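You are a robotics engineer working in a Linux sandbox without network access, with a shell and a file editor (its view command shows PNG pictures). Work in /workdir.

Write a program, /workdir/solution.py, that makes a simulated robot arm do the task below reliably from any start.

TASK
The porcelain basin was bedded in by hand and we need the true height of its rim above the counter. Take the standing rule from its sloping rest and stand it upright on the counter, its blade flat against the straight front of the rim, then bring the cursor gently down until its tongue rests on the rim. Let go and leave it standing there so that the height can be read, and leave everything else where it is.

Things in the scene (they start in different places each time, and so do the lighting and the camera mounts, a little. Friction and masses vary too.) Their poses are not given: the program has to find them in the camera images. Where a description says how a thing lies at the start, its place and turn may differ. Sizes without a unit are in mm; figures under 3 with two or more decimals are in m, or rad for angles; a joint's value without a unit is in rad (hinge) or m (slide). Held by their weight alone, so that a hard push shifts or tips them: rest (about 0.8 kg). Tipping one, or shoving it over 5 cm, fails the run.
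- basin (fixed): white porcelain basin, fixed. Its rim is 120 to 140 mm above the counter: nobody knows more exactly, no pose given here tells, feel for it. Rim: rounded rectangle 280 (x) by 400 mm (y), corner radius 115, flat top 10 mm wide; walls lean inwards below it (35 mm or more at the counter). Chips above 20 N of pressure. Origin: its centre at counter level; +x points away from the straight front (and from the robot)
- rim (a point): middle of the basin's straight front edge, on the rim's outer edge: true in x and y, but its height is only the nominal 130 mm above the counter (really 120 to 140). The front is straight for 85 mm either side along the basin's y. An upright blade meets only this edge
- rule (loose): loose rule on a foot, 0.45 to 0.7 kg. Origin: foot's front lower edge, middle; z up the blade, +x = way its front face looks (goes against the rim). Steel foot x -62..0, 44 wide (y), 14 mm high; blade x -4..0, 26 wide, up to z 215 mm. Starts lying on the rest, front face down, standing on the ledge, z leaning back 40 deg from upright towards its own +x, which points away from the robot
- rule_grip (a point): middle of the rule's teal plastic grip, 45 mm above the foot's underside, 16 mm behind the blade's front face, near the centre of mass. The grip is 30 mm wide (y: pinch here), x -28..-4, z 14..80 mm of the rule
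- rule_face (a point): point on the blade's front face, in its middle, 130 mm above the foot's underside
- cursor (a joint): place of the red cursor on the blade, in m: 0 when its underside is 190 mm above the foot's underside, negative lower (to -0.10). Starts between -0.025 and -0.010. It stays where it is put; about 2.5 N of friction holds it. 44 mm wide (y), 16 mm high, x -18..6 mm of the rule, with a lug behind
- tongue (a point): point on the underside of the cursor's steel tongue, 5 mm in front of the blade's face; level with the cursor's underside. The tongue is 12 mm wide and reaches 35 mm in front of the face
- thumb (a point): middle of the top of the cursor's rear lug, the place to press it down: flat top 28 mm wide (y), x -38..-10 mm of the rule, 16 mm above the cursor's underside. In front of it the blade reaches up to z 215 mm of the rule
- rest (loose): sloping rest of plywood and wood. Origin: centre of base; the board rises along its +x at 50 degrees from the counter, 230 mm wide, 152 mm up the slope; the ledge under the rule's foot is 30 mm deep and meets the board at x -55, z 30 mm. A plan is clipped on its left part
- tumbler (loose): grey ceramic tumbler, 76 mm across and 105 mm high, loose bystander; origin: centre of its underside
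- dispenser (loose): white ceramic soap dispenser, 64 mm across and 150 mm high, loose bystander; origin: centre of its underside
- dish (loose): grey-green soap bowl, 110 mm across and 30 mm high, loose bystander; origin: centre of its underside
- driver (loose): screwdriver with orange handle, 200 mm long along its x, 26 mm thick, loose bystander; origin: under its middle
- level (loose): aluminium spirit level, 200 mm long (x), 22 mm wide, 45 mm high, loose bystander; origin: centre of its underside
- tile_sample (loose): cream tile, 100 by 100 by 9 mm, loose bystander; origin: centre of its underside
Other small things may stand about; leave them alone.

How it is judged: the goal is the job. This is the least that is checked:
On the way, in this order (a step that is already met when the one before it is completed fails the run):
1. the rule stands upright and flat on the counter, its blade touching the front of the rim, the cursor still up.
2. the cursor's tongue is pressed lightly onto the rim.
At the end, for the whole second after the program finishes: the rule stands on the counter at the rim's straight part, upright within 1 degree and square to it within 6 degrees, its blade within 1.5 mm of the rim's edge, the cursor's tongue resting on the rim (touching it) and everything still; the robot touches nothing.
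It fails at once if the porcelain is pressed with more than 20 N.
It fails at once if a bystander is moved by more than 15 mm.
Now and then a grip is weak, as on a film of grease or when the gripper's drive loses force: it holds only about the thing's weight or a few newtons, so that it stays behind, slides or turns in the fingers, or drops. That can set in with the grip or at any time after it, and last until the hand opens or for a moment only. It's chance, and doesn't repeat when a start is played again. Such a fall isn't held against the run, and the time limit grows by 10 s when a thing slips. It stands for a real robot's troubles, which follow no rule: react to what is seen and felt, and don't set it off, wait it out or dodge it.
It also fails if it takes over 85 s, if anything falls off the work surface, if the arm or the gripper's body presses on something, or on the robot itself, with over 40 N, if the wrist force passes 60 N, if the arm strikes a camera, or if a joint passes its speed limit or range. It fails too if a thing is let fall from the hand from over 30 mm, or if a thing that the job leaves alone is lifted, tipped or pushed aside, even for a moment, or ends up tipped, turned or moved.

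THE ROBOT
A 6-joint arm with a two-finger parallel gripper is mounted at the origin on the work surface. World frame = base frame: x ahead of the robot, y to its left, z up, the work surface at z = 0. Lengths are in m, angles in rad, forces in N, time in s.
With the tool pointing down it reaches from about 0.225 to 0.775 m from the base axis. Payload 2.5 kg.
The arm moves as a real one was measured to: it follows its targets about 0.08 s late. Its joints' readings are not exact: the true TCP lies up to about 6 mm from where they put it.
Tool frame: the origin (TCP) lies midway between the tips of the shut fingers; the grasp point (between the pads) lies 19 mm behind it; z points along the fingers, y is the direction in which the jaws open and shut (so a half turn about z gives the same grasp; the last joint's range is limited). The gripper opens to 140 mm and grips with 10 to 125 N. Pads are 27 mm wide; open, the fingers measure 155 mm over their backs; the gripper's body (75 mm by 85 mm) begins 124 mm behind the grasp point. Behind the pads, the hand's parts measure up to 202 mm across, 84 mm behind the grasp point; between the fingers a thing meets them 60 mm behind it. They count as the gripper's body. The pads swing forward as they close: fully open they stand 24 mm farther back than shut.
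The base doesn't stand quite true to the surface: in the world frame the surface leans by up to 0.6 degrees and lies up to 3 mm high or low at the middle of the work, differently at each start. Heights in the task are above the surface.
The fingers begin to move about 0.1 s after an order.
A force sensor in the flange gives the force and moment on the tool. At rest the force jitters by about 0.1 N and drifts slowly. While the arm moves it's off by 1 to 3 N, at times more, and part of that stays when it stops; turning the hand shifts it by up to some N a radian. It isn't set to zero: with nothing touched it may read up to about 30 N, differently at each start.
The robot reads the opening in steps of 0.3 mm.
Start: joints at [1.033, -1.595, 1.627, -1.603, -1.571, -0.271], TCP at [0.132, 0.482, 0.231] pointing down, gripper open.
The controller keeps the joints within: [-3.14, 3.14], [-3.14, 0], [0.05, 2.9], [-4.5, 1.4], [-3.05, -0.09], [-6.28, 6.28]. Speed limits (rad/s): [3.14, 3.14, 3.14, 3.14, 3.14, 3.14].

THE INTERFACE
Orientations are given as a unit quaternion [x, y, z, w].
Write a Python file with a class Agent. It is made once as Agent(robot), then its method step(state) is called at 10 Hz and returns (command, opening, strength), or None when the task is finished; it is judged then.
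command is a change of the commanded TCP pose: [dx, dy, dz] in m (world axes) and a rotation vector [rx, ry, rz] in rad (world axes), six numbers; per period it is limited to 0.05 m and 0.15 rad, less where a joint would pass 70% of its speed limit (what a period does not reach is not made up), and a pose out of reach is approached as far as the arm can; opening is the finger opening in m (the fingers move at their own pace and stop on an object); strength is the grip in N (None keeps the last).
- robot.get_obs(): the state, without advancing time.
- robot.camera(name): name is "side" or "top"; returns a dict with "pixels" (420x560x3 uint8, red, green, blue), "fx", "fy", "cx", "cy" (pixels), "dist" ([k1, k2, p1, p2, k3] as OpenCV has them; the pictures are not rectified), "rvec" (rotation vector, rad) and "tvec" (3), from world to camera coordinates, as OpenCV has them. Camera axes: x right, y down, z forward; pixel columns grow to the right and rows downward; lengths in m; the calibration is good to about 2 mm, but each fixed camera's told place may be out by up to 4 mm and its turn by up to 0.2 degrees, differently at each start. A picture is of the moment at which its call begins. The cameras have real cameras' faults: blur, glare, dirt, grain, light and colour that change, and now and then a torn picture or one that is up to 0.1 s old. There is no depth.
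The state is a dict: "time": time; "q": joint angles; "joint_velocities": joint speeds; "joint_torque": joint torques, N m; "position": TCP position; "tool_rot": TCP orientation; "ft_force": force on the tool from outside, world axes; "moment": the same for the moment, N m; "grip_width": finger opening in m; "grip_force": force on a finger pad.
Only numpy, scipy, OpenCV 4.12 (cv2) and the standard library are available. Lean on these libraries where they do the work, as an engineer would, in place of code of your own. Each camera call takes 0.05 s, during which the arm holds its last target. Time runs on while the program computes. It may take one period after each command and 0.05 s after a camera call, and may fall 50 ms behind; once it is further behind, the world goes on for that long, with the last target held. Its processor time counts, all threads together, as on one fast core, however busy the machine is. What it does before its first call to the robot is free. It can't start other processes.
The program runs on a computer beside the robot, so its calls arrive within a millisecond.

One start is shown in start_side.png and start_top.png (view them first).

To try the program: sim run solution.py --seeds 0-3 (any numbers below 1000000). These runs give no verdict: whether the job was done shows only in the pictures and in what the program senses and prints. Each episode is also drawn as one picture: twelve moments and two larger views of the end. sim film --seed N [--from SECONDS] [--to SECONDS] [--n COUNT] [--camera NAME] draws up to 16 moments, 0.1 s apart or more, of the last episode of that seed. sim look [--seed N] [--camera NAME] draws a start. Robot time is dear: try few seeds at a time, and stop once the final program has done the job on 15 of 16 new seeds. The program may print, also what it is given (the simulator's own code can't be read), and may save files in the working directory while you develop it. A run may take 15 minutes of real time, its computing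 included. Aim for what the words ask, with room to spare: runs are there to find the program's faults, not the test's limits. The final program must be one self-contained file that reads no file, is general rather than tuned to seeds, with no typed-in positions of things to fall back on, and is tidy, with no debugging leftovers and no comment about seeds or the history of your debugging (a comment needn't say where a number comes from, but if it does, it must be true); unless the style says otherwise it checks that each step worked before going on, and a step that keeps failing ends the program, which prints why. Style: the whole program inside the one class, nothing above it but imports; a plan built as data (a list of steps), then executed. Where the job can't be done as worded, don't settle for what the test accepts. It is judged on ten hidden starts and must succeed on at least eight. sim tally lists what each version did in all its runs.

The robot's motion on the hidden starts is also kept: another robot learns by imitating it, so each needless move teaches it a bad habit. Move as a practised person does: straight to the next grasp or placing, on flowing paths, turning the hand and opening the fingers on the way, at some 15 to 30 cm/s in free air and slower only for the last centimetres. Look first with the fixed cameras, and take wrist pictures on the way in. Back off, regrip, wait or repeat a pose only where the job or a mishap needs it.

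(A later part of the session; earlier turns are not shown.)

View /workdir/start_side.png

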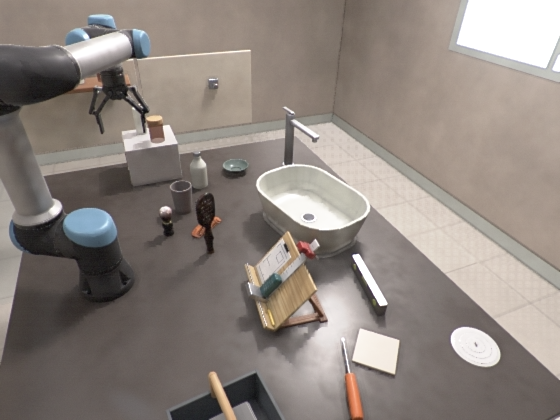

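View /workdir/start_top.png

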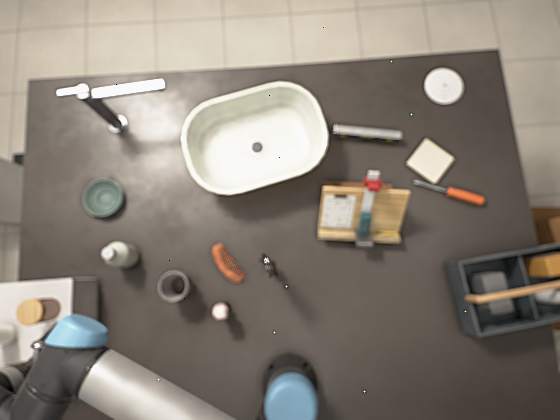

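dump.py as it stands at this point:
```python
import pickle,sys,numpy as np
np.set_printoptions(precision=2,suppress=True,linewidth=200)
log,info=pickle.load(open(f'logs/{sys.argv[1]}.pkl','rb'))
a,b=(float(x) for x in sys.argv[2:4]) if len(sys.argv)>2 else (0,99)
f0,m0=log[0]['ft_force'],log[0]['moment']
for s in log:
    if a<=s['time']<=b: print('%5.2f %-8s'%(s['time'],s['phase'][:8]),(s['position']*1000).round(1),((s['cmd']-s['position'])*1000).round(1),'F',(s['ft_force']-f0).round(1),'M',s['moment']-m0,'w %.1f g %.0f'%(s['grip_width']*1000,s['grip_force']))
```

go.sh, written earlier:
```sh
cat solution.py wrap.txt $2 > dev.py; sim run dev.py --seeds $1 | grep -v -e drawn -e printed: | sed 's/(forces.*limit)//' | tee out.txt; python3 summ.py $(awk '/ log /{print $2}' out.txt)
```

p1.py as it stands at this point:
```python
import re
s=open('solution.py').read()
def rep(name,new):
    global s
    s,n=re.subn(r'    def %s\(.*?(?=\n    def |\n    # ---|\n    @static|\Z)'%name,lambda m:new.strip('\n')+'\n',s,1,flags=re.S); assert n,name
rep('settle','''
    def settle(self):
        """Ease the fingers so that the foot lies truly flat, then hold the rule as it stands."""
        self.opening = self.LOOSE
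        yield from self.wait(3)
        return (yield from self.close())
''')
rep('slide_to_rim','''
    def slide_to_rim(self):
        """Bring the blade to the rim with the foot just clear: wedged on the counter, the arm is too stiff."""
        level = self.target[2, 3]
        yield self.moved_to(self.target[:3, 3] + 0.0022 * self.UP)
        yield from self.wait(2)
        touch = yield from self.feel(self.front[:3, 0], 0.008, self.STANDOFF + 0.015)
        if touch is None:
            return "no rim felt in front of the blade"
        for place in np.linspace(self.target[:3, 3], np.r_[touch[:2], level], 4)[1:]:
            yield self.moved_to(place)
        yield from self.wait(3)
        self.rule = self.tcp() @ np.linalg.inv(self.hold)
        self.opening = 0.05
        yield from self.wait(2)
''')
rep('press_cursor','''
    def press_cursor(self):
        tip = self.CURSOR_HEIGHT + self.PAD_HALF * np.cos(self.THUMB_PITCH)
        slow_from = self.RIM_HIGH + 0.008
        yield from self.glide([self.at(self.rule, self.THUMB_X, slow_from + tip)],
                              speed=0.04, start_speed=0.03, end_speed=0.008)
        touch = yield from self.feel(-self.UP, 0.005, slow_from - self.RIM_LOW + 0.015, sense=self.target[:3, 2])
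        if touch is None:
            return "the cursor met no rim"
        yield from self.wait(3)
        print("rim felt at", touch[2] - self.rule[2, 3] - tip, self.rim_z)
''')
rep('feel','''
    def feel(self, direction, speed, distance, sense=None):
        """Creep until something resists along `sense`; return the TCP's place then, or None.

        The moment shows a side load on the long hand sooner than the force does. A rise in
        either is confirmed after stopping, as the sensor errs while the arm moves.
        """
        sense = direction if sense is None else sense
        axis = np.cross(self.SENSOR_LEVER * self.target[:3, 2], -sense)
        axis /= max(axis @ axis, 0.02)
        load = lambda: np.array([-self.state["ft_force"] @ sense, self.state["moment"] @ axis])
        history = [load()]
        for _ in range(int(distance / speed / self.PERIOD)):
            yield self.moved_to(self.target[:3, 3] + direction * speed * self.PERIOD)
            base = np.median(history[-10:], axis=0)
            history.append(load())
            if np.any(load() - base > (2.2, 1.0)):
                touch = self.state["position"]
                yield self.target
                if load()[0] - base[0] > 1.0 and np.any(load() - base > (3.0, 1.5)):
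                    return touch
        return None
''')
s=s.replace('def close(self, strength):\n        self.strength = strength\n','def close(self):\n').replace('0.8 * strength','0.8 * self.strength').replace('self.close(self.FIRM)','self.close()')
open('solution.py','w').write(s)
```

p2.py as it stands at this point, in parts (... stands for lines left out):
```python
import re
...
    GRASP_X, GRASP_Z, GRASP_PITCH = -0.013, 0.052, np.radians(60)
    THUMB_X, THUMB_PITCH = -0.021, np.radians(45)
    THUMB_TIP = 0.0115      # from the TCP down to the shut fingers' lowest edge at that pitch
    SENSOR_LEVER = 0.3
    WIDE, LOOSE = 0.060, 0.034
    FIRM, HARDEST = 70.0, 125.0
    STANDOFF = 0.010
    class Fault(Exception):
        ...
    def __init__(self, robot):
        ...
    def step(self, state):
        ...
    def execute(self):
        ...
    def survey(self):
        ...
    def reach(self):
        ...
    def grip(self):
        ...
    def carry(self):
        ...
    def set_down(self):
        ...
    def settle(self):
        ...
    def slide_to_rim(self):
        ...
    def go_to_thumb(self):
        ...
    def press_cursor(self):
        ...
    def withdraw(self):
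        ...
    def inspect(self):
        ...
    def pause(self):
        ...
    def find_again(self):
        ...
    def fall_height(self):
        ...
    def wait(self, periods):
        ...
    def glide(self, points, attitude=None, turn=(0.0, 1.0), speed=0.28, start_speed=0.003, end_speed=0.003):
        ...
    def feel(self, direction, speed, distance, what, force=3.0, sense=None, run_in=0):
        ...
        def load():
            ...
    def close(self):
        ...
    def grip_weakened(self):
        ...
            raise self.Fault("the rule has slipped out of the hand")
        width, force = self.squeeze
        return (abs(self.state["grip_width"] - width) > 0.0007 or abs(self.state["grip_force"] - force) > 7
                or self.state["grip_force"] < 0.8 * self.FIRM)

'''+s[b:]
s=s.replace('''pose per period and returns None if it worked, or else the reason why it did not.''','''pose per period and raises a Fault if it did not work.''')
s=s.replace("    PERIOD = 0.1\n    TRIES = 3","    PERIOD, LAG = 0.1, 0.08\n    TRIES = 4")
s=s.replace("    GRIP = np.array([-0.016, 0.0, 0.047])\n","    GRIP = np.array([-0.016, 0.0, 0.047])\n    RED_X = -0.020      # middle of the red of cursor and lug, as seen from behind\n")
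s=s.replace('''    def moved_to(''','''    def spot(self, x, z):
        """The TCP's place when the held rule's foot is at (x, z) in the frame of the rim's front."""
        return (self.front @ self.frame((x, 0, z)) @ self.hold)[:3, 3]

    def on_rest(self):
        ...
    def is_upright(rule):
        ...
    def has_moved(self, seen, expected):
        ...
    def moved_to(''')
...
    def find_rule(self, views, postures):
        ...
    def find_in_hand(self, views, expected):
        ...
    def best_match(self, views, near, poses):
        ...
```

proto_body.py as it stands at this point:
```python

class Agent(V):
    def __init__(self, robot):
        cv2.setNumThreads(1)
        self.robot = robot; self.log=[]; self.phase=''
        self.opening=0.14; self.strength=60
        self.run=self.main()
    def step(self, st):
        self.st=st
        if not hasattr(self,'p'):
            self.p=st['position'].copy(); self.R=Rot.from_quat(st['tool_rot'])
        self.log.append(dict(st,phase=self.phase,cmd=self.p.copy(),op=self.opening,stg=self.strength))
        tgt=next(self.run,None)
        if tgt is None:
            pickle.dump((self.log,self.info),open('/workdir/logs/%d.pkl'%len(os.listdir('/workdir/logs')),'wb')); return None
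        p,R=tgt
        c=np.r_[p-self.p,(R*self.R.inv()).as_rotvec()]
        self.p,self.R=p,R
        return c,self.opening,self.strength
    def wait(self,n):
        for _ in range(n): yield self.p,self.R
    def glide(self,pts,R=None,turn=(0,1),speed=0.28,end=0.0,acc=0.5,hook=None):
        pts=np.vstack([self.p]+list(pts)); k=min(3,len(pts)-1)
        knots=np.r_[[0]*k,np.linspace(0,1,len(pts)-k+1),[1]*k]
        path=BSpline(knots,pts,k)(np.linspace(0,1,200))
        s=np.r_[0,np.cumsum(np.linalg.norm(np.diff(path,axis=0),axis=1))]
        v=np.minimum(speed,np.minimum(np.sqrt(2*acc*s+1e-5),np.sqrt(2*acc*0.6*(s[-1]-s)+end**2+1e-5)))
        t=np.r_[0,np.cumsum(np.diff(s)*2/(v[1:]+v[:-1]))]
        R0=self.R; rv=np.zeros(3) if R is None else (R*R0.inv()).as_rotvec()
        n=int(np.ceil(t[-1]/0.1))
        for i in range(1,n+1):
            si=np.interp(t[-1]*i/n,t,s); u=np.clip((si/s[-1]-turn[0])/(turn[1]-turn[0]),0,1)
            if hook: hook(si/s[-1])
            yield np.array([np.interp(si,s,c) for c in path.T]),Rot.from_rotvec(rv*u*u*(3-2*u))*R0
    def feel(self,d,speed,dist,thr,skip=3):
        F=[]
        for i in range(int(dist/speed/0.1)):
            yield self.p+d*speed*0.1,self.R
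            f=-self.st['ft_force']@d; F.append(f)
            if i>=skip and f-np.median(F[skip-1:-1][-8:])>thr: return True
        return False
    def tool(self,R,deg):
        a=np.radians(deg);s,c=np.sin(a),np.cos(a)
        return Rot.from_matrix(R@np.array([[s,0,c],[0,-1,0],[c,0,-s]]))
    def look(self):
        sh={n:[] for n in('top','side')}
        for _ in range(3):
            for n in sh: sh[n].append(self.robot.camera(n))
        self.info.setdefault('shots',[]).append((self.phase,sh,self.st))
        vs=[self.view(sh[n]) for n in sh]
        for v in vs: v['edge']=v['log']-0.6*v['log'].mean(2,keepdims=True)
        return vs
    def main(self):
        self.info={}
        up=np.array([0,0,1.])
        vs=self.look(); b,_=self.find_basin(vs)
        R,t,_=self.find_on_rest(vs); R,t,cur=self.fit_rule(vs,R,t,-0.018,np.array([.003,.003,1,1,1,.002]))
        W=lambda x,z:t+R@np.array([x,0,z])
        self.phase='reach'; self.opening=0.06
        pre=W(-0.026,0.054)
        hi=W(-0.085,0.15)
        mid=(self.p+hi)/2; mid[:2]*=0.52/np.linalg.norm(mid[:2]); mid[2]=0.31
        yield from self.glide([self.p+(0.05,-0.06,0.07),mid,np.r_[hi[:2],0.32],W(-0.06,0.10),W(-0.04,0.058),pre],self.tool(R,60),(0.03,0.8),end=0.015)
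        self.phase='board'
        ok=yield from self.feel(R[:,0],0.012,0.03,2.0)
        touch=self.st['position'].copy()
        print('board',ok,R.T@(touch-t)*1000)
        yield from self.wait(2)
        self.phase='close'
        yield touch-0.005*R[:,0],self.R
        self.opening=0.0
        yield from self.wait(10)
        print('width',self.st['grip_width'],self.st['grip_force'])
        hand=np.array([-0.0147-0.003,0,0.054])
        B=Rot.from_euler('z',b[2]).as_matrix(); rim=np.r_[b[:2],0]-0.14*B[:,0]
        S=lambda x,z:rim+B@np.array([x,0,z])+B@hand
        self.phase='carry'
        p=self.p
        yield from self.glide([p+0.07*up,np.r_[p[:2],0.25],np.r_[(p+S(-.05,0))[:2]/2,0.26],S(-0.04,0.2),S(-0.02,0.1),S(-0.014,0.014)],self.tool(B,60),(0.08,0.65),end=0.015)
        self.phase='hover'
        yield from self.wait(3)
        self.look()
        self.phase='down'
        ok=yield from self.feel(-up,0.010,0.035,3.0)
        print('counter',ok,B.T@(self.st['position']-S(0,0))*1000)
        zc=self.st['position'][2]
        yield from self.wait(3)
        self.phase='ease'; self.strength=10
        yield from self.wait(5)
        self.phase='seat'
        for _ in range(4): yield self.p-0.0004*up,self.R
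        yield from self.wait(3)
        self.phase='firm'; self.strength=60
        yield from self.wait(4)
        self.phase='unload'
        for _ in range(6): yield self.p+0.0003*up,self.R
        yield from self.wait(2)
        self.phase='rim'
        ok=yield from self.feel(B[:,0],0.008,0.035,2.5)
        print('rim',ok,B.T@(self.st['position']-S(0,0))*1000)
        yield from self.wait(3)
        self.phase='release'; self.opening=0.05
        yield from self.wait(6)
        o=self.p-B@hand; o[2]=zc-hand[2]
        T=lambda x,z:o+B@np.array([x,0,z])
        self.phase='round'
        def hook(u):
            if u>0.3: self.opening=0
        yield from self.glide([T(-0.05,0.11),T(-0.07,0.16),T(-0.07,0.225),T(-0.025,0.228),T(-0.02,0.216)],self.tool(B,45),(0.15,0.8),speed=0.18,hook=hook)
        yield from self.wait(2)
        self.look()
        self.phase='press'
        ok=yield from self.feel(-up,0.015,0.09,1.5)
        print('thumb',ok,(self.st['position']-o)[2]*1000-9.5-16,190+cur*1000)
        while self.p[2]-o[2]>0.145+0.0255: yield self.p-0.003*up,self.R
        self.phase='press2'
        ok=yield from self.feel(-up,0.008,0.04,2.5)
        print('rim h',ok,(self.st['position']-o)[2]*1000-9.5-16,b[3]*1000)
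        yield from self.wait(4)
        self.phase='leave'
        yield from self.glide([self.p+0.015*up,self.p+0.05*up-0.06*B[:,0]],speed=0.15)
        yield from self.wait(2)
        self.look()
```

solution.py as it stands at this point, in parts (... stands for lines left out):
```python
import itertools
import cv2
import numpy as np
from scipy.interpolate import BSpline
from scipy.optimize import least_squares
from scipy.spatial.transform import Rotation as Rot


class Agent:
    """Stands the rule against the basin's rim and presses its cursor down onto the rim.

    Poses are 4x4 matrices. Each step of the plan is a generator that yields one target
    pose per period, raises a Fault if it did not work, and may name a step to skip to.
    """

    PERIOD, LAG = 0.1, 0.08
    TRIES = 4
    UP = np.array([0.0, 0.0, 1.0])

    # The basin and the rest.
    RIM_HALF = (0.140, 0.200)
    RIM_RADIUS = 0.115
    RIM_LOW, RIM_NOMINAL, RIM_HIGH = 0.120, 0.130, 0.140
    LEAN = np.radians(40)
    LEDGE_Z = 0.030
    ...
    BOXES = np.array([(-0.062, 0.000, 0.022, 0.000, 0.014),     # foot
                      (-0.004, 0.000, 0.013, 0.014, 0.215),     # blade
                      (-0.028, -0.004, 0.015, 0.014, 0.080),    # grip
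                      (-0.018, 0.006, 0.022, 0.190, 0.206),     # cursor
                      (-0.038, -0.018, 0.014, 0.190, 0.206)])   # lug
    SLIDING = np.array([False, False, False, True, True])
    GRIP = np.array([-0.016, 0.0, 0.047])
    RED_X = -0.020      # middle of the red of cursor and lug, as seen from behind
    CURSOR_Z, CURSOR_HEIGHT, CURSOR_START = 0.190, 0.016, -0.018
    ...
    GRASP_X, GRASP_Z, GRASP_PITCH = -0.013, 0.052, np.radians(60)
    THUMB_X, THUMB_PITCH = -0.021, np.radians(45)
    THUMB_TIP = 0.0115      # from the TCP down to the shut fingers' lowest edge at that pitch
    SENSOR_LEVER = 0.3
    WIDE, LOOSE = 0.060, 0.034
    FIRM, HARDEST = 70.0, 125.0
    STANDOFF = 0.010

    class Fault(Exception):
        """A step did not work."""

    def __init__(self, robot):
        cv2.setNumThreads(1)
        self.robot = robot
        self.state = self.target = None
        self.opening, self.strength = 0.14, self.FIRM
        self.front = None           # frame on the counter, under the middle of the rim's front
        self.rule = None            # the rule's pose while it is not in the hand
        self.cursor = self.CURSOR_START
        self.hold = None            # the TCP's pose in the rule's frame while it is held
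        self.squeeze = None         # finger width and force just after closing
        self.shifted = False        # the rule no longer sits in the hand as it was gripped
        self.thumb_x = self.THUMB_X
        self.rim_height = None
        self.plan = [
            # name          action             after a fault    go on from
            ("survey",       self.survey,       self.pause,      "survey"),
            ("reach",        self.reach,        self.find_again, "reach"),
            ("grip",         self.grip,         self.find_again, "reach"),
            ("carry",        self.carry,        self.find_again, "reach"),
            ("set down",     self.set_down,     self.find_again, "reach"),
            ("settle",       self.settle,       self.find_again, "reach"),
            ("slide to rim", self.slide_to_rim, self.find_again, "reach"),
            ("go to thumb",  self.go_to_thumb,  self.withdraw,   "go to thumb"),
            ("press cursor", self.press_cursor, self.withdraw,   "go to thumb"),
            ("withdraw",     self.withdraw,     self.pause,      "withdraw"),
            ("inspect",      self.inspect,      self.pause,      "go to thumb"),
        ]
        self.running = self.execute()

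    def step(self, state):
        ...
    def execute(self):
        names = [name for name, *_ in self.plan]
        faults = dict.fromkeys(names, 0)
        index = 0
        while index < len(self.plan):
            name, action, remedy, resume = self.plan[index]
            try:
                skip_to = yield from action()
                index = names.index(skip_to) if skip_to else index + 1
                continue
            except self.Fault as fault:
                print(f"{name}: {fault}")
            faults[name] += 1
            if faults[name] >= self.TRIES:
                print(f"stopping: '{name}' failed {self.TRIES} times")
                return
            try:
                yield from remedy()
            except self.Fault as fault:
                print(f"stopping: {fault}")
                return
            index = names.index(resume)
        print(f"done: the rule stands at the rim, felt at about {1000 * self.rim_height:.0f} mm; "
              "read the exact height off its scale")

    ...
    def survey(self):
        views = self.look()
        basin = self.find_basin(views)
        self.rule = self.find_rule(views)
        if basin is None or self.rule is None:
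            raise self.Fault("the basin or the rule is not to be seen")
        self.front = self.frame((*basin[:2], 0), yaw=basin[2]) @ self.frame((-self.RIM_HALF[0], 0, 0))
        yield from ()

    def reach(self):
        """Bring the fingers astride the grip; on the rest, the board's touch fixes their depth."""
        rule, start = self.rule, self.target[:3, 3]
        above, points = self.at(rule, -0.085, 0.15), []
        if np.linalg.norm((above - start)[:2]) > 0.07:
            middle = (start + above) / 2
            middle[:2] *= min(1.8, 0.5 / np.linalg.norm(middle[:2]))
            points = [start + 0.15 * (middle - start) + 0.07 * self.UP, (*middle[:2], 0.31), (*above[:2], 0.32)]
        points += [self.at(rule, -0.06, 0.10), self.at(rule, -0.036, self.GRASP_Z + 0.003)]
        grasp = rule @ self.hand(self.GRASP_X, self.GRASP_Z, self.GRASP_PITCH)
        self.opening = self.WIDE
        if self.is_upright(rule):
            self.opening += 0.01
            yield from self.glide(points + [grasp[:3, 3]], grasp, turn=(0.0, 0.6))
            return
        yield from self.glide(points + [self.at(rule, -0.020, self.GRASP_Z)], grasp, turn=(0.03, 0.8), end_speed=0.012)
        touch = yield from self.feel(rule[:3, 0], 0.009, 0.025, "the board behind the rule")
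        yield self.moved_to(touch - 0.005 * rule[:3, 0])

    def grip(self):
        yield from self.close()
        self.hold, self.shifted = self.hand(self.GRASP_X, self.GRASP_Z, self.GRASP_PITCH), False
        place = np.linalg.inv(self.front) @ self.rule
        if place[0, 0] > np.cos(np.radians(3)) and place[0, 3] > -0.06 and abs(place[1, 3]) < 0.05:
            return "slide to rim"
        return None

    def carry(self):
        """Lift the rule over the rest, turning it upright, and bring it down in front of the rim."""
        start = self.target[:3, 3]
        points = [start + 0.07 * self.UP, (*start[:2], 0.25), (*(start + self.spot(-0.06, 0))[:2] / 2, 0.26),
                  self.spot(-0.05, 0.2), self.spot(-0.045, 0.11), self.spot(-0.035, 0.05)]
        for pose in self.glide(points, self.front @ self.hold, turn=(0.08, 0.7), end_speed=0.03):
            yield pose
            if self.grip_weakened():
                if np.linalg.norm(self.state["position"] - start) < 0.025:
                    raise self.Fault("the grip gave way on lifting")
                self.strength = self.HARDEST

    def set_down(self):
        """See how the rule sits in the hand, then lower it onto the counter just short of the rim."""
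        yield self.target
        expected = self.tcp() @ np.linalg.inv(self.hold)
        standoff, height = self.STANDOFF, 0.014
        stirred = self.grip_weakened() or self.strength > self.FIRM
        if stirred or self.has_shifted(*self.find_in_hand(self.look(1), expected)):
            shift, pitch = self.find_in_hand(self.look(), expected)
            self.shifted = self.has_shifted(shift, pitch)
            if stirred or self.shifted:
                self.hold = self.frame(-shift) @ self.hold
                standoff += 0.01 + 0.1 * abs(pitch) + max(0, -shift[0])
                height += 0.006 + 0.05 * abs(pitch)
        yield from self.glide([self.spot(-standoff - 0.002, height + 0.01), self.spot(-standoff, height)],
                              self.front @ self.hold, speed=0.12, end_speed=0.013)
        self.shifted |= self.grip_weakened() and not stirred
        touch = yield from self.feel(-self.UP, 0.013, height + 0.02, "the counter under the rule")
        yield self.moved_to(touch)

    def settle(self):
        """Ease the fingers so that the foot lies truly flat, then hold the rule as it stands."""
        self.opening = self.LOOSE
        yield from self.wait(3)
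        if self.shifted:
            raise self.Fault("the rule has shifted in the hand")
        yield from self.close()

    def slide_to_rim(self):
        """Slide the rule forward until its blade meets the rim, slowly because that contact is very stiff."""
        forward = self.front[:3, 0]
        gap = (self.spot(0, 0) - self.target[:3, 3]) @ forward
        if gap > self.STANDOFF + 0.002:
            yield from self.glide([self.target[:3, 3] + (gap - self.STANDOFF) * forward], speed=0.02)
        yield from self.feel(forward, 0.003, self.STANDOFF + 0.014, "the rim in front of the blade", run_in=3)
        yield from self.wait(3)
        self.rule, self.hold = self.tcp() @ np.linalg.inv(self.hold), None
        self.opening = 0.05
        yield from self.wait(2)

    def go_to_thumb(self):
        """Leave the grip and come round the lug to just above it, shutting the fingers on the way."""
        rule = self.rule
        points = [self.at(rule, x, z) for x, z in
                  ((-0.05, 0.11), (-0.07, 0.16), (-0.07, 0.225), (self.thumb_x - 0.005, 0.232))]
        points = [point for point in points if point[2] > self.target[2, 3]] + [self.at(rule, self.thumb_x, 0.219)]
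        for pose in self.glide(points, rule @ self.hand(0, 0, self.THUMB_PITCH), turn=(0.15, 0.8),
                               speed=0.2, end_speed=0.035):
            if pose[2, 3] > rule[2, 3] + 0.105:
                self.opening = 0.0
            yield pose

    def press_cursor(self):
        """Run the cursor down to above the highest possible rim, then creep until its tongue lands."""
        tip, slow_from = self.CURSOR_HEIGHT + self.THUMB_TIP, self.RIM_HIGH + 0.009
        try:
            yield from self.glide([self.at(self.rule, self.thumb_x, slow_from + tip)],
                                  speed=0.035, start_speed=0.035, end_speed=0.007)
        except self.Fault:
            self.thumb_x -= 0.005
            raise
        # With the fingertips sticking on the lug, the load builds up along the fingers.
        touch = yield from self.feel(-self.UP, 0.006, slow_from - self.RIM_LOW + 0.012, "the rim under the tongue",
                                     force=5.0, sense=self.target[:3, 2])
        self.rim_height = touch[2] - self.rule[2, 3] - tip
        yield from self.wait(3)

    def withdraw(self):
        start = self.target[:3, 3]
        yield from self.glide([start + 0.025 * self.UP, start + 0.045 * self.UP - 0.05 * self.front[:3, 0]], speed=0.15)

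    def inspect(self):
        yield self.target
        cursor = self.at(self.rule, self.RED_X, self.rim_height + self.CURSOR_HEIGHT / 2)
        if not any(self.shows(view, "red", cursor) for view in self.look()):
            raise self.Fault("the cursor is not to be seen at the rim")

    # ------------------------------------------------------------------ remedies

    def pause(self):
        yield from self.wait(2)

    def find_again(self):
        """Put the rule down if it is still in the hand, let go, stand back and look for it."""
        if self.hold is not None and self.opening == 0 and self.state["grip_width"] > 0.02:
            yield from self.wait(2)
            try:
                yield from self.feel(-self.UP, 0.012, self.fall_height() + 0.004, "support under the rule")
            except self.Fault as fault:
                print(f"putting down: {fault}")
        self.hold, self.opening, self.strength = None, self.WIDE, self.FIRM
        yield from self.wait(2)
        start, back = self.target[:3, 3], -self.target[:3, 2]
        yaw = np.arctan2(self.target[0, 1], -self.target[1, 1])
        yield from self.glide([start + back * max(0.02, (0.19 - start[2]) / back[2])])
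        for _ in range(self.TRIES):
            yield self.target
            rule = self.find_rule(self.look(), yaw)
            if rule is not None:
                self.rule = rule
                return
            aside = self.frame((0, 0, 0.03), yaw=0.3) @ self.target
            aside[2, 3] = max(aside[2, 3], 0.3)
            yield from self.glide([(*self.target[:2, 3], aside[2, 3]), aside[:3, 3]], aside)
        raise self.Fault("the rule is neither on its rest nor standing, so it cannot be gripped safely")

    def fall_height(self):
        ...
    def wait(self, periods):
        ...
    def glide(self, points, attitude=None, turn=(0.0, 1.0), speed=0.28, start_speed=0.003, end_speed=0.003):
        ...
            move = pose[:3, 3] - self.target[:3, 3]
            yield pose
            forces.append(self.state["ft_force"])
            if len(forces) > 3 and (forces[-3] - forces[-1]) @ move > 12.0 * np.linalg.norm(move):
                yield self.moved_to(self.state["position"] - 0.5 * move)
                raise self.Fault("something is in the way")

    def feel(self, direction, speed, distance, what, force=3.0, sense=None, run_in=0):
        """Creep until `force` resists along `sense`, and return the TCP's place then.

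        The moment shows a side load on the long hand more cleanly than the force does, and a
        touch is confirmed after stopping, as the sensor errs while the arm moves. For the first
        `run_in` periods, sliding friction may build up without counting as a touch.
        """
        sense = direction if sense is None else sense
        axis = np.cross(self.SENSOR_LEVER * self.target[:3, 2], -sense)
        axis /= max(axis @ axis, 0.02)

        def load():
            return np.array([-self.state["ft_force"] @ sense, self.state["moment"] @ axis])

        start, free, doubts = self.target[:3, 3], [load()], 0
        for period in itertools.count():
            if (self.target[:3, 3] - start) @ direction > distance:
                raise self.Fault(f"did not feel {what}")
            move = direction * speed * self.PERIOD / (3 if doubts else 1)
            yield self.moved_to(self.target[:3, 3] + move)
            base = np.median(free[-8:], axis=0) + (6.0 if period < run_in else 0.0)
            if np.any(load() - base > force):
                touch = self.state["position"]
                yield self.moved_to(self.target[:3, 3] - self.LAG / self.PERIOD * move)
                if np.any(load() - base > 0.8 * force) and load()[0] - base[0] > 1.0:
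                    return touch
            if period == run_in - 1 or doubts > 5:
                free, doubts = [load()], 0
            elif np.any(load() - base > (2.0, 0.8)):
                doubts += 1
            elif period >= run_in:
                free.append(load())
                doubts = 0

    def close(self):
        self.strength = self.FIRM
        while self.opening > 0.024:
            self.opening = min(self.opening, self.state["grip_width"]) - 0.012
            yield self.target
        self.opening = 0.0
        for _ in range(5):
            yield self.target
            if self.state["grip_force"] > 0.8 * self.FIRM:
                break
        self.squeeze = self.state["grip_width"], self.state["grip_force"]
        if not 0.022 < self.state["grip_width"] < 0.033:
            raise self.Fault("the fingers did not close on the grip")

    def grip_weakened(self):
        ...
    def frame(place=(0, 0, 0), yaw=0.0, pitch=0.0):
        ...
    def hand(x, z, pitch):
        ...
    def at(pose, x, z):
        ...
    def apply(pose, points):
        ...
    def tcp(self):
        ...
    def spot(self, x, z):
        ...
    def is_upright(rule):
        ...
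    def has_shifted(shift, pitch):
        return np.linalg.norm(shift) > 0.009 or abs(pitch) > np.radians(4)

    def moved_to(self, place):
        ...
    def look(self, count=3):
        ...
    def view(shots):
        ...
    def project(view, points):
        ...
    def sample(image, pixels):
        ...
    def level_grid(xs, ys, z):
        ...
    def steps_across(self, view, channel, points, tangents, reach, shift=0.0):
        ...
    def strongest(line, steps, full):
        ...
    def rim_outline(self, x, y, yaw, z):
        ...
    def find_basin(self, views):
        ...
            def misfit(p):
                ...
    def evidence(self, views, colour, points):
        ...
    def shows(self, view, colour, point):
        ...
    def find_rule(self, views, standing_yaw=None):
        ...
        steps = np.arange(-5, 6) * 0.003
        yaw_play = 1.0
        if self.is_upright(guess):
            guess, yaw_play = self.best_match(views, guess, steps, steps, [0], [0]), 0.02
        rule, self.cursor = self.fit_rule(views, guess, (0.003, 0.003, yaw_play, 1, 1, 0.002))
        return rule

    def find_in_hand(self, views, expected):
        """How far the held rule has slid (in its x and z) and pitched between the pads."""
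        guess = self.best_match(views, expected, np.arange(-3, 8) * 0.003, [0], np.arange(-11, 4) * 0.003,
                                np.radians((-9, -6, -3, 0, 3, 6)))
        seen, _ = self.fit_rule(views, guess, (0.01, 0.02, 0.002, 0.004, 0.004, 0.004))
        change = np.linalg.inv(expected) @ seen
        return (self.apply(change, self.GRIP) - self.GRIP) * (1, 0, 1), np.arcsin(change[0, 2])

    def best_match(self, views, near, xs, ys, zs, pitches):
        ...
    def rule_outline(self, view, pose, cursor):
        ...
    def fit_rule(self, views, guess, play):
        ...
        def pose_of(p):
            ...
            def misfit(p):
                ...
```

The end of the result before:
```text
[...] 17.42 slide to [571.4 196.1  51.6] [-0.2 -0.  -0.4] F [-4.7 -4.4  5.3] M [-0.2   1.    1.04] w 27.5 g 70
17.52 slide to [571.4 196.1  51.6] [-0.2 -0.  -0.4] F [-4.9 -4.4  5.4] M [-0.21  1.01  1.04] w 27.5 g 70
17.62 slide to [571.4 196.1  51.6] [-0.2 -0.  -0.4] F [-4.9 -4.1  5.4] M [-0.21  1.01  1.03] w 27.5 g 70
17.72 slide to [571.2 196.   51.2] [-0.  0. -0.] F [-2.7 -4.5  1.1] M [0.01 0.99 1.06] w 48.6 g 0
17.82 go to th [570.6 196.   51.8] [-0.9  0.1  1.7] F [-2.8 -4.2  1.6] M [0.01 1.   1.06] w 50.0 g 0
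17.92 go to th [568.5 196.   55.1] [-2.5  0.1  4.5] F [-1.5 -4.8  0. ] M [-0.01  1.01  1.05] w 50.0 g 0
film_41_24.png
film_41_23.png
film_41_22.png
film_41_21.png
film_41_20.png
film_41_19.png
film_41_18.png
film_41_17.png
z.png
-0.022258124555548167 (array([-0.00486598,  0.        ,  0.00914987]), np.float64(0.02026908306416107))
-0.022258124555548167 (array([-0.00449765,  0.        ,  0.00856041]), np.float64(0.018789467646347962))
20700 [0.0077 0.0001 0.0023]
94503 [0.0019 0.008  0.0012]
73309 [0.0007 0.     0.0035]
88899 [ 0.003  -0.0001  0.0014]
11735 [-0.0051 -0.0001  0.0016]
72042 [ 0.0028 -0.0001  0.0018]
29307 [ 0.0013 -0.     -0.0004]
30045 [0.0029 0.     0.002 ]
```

```bash
cd /workdir; cat > p5.py <<'E'
import re
s=open('solution.py').read()
def rep(name,new):
    global s
    s,n=re.subn(r'    def %s\(.*?(?=\n    def |\n    # ---|\n    @static|\Z)'%name,lambda m:new.strip('\n')+'\n',s,count=1,flags=re.S); assert n,name
def sub(a,b):
    global s
    assert a in s,a
    s=s.replace(a,b)
sub('''    class Fault(Exception):
        """A step did not work."""

''','')
sub("raises a Fault","raises RuntimeError")
sub("        self.thumb_x = self.THUMB_X\n","        self.floor = None           # while the rule hangs in the hand: the height it can be put down at\n        self.thumb_x = self.THUMB_X\n")
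sub("        yield from ()\n","        yield from self.wait(0)\n")
sub('0.025, "the board behind the rule")','0.025, "the board behind the rule", recoil=0.5)')
rep('grip','''
    def grip(self):
        """Pinch the grip. A rule that already stands square before the rim need not be carried."""
        yield from self.close()
        self.hold, self.shifted = self.hand(self.GRASP_X, self.GRASP_Z, self.GRASP_PITCH), False
        place = np.linalg.inv(self.front) @ self.rule
        in_place = place[0, 0] > np.cos(np.radians(3)) and place[0, 3] > -0.06 and abs(place[1, 3]) < 0.05
        return "slide to rim" if in_place else None
''')
rep('carry','''
    def carry(self):
        """Lift the rule over the rest, turning it upright, and bring it down in front of the rim."""
        gripped, start = self.target, self.target[:3, 3]
        points = [start + 0.07 * self.UP, (*start[:2], 0.25), (*(start + self.spot(-0.06, 0))[:2] / 2, 0.26),
                  self.spot(-0.05, 0.2), self.spot(-0.045, 0.11), self.spot(-0.035, 0.05)]
        self.floor = self.rule[2, 3]
        for pose in self.glide(points, self.front @ self.hold, turn=(0.08, 0.7), end_speed=0.03):
            yield pose
            over_start = np.linalg.norm((self.state["position"] - start)[:2]) < 0.01
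            if not over_start:
                self.floor = 0.0
            if self.grip_stirred():
                self.strength = self.HARDEST
                if over_start:
                    break
        else:
            return
        if self.target[2, 3] > start[2] + 0.04:
            for pose in self.glide([start + 0.035 * self.UP], gripped, end_speed=0.01):
                self.check_held()
                yield pose
        raise RuntimeError("the grip gave way on lifting")
''')
rep('set_down','''
    def set_down(self):
        """See how the rule sits in the hand, then lower it onto the counter just short of the rim."""
        yield self.target
        stirred = self.grip_stirred() or self.strength > self.FIRM
        shift, pitch = self.find_in_hand(self.look(3 if stirred else 1))
        if not stirred and self.has_shifted(shift, pitch):
            shift, pitch = self.find_in_hand(self.look())
        self.shifted = self.has_shifted(shift, pitch)
        standoff, height = self.STANDOFF, 0.012 + max(0.0, -shift[2])
        if stirred or self.shifted:
            standoff += 0.008 + max(0.0, shift[0]) + 0.1 * abs(pitch)
            height += 0.006 + 0.05 * abs(pitch)
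        yield from self.glide([self.spot(-standoff - 0.002, height + 0.01), self.spot(-standoff, height)],
                              self.front @ self.hold, speed=0.12, end_speed=0.012)
        touch = yield from self.feel(-self.UP, 0.012, height + 0.015, "the counter under the rule")
        self.floor = None
        self.check_held()
        self.shifted |= touch[2] > self.spot(0, 0.009)[2]
        yield self.moved_to(touch)
''')
rep('slide_to_rim','''
    def slide_to_rim(self):
        """Slide the rule forward until its blade meets the rim, slowly because that contact is very stiff."""
        forward = self.front[:3, 0]
        extra = (self.spot(-self.STANDOFF, 0) - self.target[:3, 3]) @ forward
        if abs(extra) > 0.003:
            yield from self.glide([self.target[:3, 3] + (extra - 0.002) * forward], speed=0.02)
        for pose in self.feel(forward, 0.003, self.STANDOFF + 0.016, "the rim before the blade", recoil=0.5, run_in=3):
            yield pose
            if self.grip_stirred():
                raise RuntimeError("the grip gave way while sliding")
        yield from self.wait(3)
        self.rule, self.hold = self.tcp() @ np.linalg.inv(self.hold), None
        self.opening = 0.05
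        yield from self.wait(2)
''')
rep('press_cursor','''
    def press_cursor(self):
        """Run the cursor down to above the highest possible rim, then creep until its tongue lands."""
        tip, slow_from = self.CURSOR_HEIGHT + self.THUMB_TIP, self.RIM_HIGH + 0.009
        correction = -0.005     # stopped early, the fingers have met the blade's top
        try:
            yield from self.glide([self.at(self.rule, self.thumb_x, slow_from + tip)],
                                  speed=0.035, start_speed=0.035, end_speed=0.007)
            correction = 0.006  # never stopped, they have passed behind the lug
            # With the fingertips sticking on the lug, the load builds up along the fingers.
            touch = yield from self.feel(-self.UP, 0.006, slow_from - self.RIM_LOW + 0.015, "the rim under the tongue",
                                         force=4.5, sense=self.target[:3, 2], recoil=0.3)
        except RuntimeError:
            self.thumb_x += correction
            raise
        self.rim_height = touch[2] - self.rule[2, 3] - tip
        yield from self.wait(3)
''')
rep('inspect','''
    def inspect(self):
        """See that the rule still stands where it was left, with its cursor down at the rim."""
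        yield self.target
        views = self.look()
        heights = np.arange(0.10, 0.19, 0.002)
        column = np.array([self.at(self.rule, self.RED_X, z + self.CURSOR_HEIGHT / 2) for z in heights])
        best = self.evidence(views, "red", column[None]).argmax()
        if not any(self.shows(view, "red", column[best]) for view in views):
            raise RuntimeError("the rule is not to be seen standing at the rim")
        if heights[best] > self.rim_height + 0.018:
            raise RuntimeError("the cursor is still up")
''')
sub('''        if self.hold is not None and self.opening == 0 and self.state["grip_width"] > 0.02:
            yield from self.wait(2)
            try:
                yield from self.feel(-self.UP, 0.012, self.fall_height() + 0.004, "support under the rule")
            except self.Fault as fault:
                print(f"putting down: {fault}")
        self.hold, self.opening, self.strength = None, self.WIDE, self.FIRM
''','''        if self.floor is not None and self.state["grip_width"] > 0.02:
            yield self.target
            height = (self.tcp() @ np.linalg.inv(self.hold))[2, 3] - self.floor
            try:
                yield from self.feel(-self.UP, 0.011, height + 0.002, "support under the rule")
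            except RuntimeError as fault:
                print(f"lowered all the way, but {fault}")
        self.hold = self.floor = None
        self.opening, self.strength = self.WIDE, self.FIRM
''')
s=re.sub(r'    def fall_height.*?(?=    # ---)','',s,count=1,flags=re.S)
sub("force=3.0, sense=None, run_in=0):","force=3.0, sense=None, recoil=0.0, run_in=0):")
sub("self.LAG / self.PERIOD * move","recoil * move")
sub("PERIOD, LAG = 0.1, 0.08","PERIOD = 0.1")
sub('''touch is confirmed after stopping, as the sensor errs while the arm moves. For the first
        `run_in` periods, sliding friction may build up without counting as a touch.''','''touch is confirmed after stopping, as the sensor errs while the arm moves. Since the arm
        lags, the share `recoil` of the last move is taken back. For the first `run_in` periods,
        sliding friction may build up without counting as a touch.''')
rep('grip_weakened','''
    def check_held(self):
        if self.state["grip_width"] < 0.02:
            raise RuntimeError("the rule has slipped out of the hand")

    def grip_stirred(self):
        """Whether the fingers' width or force has changed since they closed on the rule."""
        self.check_held()
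        width, force = self.squeeze
        return abs(self.state["grip_width"] - width) > 0.0007 or abs(self.state["grip_force"] - force) > 7
''')
sub('''        for _ in range(5):
            yield self.target
            if self.state["grip_force"] > 0.8 * self.FIRM:
                break
''','''        for _ in range(6):
            yield self.target
            if self.state["grip_force"] > 0.9 * self.FIRM:
                break
        else:
            raise RuntimeError("the fingers have no firm hold")
''')
sub("return np.linalg.norm(shift) > 0.009 or abs(pitch) > np.radians(4)","return abs(shift[0]) > 0.010 or shift[2] < -0.011 or abs(pitch) > np.radians(4)")
sub('''def find_in_hand(self, views, expected):
        """How far the held rule has slid (in its x and z) and pitched between the pads."""
''','''def find_in_hand(self, views):
        """How far the held rule has slid (in its x and z) and pitched between the pads."""
        expected = self.tcp() @ np.linalg.inv(self.hold)
''')
s=s.replace("self.Fault","RuntimeError")
open('solution.py','w').write(s)
E
python3 p5.py
# development-only mishaps, to exercise the recovery paths
cat > inj.txt <<'E'
_B2=Agent
class Agent(_B2):
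    def step(s,st):
        if not hasattr(s,'mode'): s.mode=open('/workdir/mode').read().strip(); s.n=0; s.done=False
        st=dict(st); z=st['position'][2]
        if not s.done:
            if s.mode=='high' and s.phase=='carry' and z>0.14: st['grip_force']=20; s.done=True
            if s.mode=='slide' and s.phase=='slide to rim':
                s.n+=1
                if s.n==25: st['grip_force']=20; s.done=True
        r=super().step(st)
        if r and s.mode=='slip' and s.phase=='carry' and st['position'][1]>-0.08 and not s.done:
            s.done=True; r=(r[0],0.0312,r[2])
        return r
E
for m in high:25 slide:26 slip:27; do echo ${m%:*} > mode; sh go.sh ${m#*:} inj.txt; done; ls -t pics | head -3
```

```text
seed 25: ran (34.89 s, 0.09 s of it while the program computed)
  peaks : {'wrist_N': 13.35, 'joint_speed': 0.28}
    log 17036
    carry: the grip gave way on lifting
    done: the rule stands at the rim, felt at about 122 mm; read the exact height off its scale
1 run
17036: reach 6.1s pk 4/8 end 0.8/-0.3| carry 1.9| reach 2.6s pk 3/7 end 0.6/0.2| carry 2.8| set d 2.2s pk 2/13 end 1.8/7.9| slide 6.5s pk 7/5 end 4.2/3.1| go to 1.6| press 6.4s pk 5/4 end 4.7/4.0| 4
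seed 26: ran (39.09 s, 0.19 s of it while the program computed)
  peaks : {'wrist_N': 13.56, 'joint_speed': 0.29}
    log 95522
    carry: the grip gave way on lifting
    slide to rim: the grip gave way while sliding
    done: the rule stands at the rim, felt at about 134 mm; read the exact height off its scale
1 run
95522: reach 6.3s pk 4/6 end 0.8/-1.3| carry 1.8| reach 2.8s pk 4/6 end 1.6/-1.0| carry 2.8| set d 2.4s pk 2/13 end 1.7/6.0| slide 4.2s pk 2/2 end 0.6/0.8| reach 1.4| slide 5.7s pk 7/4 end 6.0/3.8| go to 1.6| press 4.4s pk 3/6 end 2.4/5.8| 5
seed 27: ran (33.25 s, 0.35 s of it while the program computed)
  peaks : {'wrist_N': 14.58, 'joint_speed': 0.3}
    log 49529
    carry: the rule has slipped out of the hand
    reach: did not feel the board behind the rule
    reach: did not feel the board behind the rule
    reach: did not feel the board behind the rule
    reach: did not feel the board behind the rule
    stopping: 'reach' failed 4 times
1 run
49529: reach 5.4s pk 4/6 end 0.4/-0.0| carry 2.6| reach 22.7s pk 1/1 end 1.1/0.2| 5
film_44_27.png
film_43_26.png
film_42_25.png
```

View /workdir/pics/film_44_27.png

View /workdir/pics/film_43_26.png

```bash
cd /workdir; python3 dump.py 95522 6.9 9 | cut -c1-140;python3 dump.py 49529 7.8 9 | cut -c1-140
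```

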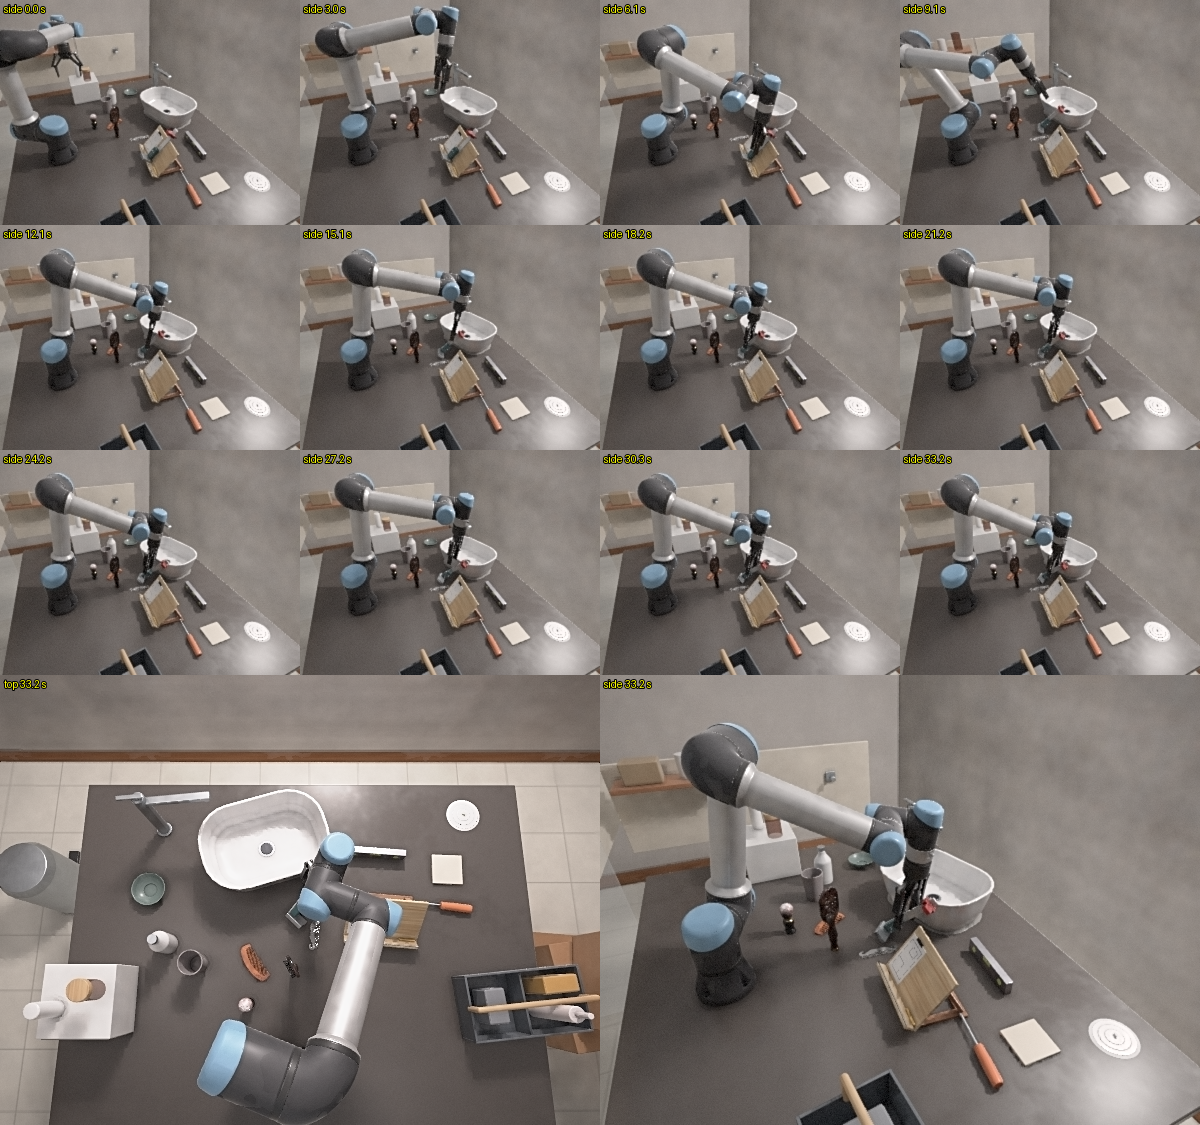

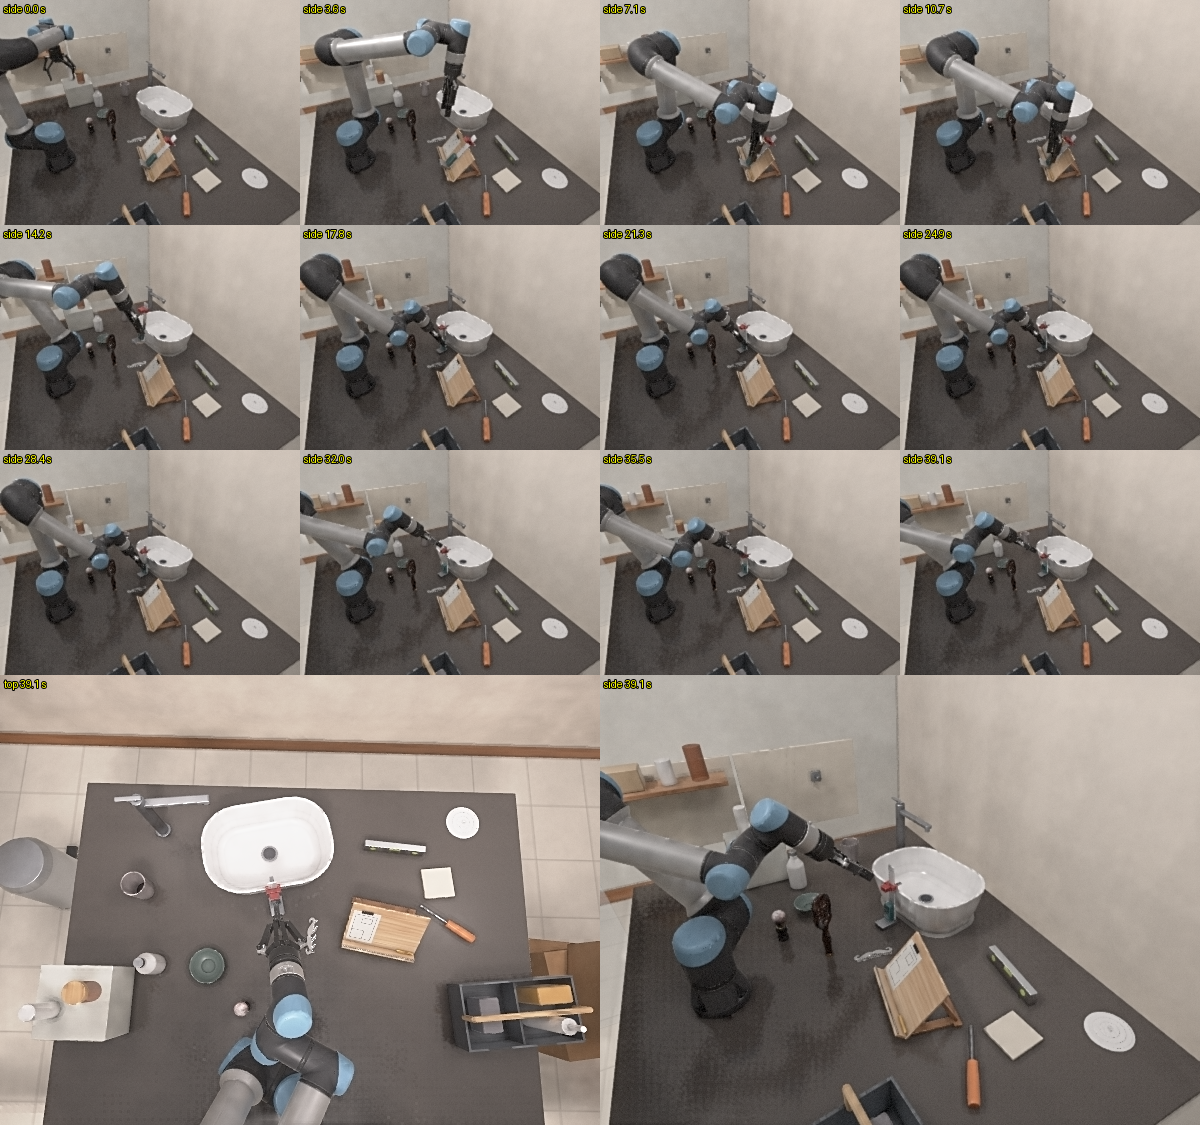

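```text
 6.91 grip     [ 415.4 -278.9   76.8] [-0.   0.1 -0. ] F [-0.1  0.6 -0.4] M [-0.31 -0.73 -0.02] w 48.1 g 0
 7.01 grip     [ 415.4 -279.    76.8] [-0.   0.2 -0.1] F [-0.3 -1.1 -0.4] M [-0.72 -0.62  0.09] w 36.1 g 1
 7.11 grip     [ 415.5 -279.3   77.4] [-0.2  0.5 -0.6] F [-0.8 -0.6  9.3] M [-0.32  0.18  0.23] w 27.2 g 69
 7.21 grip     [ 415.5 -279.3   77.4] [-0.2  0.5 -0.6] F [-1.  -0.5  8.3] M [-0.35  0.14  0.23] w 27.2 g 69
 7.31 carry    [ 415.4 -278.9   77.9] [-0.   0.1  2.2] F [ 0.5 -1.3 -4. ] M [-0.5  -0.98  0.07] w 28.4 g 39
 7.41 carry    [ 415.4 -278.8   79.8] [0.  0.  0.3] F [-0.4 -0.  -1.8] M [-0.39 -0.79  0.06] w 28.9 g 24
 7.51 carry    [ 415.4 -278.9   79.8] [-0.   0.1 -0.8] F [-0.   0.2  2.7] M [-0.22 -0.55  0.06] w 28.9 g 24
 7.61 carry    [ 415.5 -278.9   79.2] [-0.1  0.1 -0.2] F [0.4 0.2 2.1] M [-0.3  -0.65  0.06] w 29.2 g 24
 7.71 carry    [ 415.5 -278.9   79.2] [-0.1  0.1 -0.1] F [0.4 0.6 2.4] M [-0.26 -0.61  0.05] w 29.2 g 24
 7.81 carry    [ 415.4 -278.8   79. ] [0. 0. 0.] F [-0.   0.6 -0.1] M [-0.31 -0.73 -0.03] w 51.4 g 0
 7.91 carry    [ 415.5 -278.7   79.8] [ 0.4 -0.2  1.9] F [ 0.3  0.7 -1.4] M [-0.31 -0.75 -0.01] w 60.0 g 0
 8.01 carry    [ 416.1 -278.8   83.7] [ 1.  -0.3  5.4] F [-0.1  0.  -2. ] M [-0.31 -0.75 -0.01] w 60.0 g 0
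 8.11 carry    [ 417.6 -279.1   92.3] [ 1.7 -0.4  9. ] F [-0.3  0.3 -0.6] M [-0.31 -0.75 -0.01] w 60.0 g 0
 8.21 carry    [ 420.  -279.6  105.6] [ 2.2 -0.5 12.6] F [-0.9 -0.4 -1.4] M [-0.31 -0.74 -0.02] w 60.0 g 0
 8.31 carry    [ 423.1 -280.3  122.8] [ 2.4 -0.4 14.1] F [-0.1 -0.2 -0.1] M [-0.32 -0.74 -0.02] w 60.0 g 0
 8.41 carry    [ 426.3 -281.   140.7] [ 2.  -0.2 12.2] F [-1.1  0.4 -0.4] M [-0.32 -0.74 -0.  ] w 60.0 g 0
 8.51 carry    [ 429.  -281.5  156. ] [ 1.6 -0.2 10. ] F [-0.2  0.5 -0.5] M [-0.31 -0.76 -0.02] w 60.0 g 0
 8.61 carry    [ 431.2 -281.9  168.4] [ 1.3 -0.1  7.9] F [ 0.1  0.5 -0.9] M [-0.31 -0.77 -0.02] w 60.0 g 0
 8.71 carry    [ 432.8 -282.2  178. ] [ 0.9 -0.1  5.7] F [-0.3  0.4  0.3] M [-0.31 -0.74 -0.04] w 60.0 g 0
 8.81 carry    [ 434.  -282.4  184.7] [ 0.6 -0.   3.6] F [-0.4 -0.8 -0.9] M [-0.31 -0.76 -0.  ] w 60.0 g 0
 8.91 carry    [ 434.7 -282.6  188.5] [0.2 0.  1.5] F [-0.6  0.1 -1.1] M [-0.3  -0.77 -0.02] w 60.0 g 0
 7.80 carry    [475.6 -68.8 255.9] [ 5.5 20.2 -0.1] F [-3.4 -3.7 -4.7] M [-0.52  1.5  -0.08] w 27.0 g 69
 7.90 carry    [482.8 -42.3 254.3] [ 5.6 20.2 -1.3] F [-1.1 -0.8 -4.6] M [-0.56  1.62 -0.07] w 27.0 g 69
 8.00 carry    [490.5 -16.2 251.1] [ 5.5 19.9 -4.1] F [-1.9 -1.   0.7] M [-0.3   0.81 -0.07] w 31.1 g 0
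 8.10 carry    [497.4   9.1 242.5] [ 5.9 18.5 -7.2] F [-1.8  3.1 -0.7] M [0.06 0.9  0.12] w 8.9 g 0
 8.20 carry    [502.4  26.2 235.9] [ 0.9  1.5 -0.5] F [-0.9  1.7 -1.3] M [-0.05  0.86  0.07] w 0.0 g 0
 8.30 carry    [503.1  28.  235.3] [ 0.1 -0.3  0.1] F [-1.  -1.2  0.4] M [-0.3   0.8  -0.07] w 22.2 g 0
 8.40 carry    [502.9  27.7 235.9] [-0.7 -0.3  1.5] F [-1.5 -1.5  0.1] M [-0.33  0.82 -0.09] w 47.3 g 0
 8.50 carry    [501.3  27.1 238.8] [-2.  -0.7  3.9] F [-1.1 -1.2 -0.7] M [-0.32  0.84 -0.08] w 60.0 g 0
 8.60 carry    [498.5  26.3 244. ] [-2.3 -0.7  4.1] F [-1.5 -0.7 -0.9] M [-0.3   0.84 -0.07] w 60.0 g 0
 8.70 carry    [496.   25.4 248.8] [-1.6 -0.4  2.6] F [-1.5 -1.1  0.1] M [-0.29  0.82 -0.06] w 60.0 g 0
 8.80 carry    [494.4  24.9 251.7] [-0.7 -0.1  1. ] F [-1.1 -1.4 -0. ] M [-0.31  0.81 -0.09] w 60.0 g 0
 8.90 carry    [493.8  24.8 252.7] [-0.1  0.   0. ] F [-1.5 -1.3 -0.8] M [-0.32  0.84 -0.08] w 60.0 g 0
```

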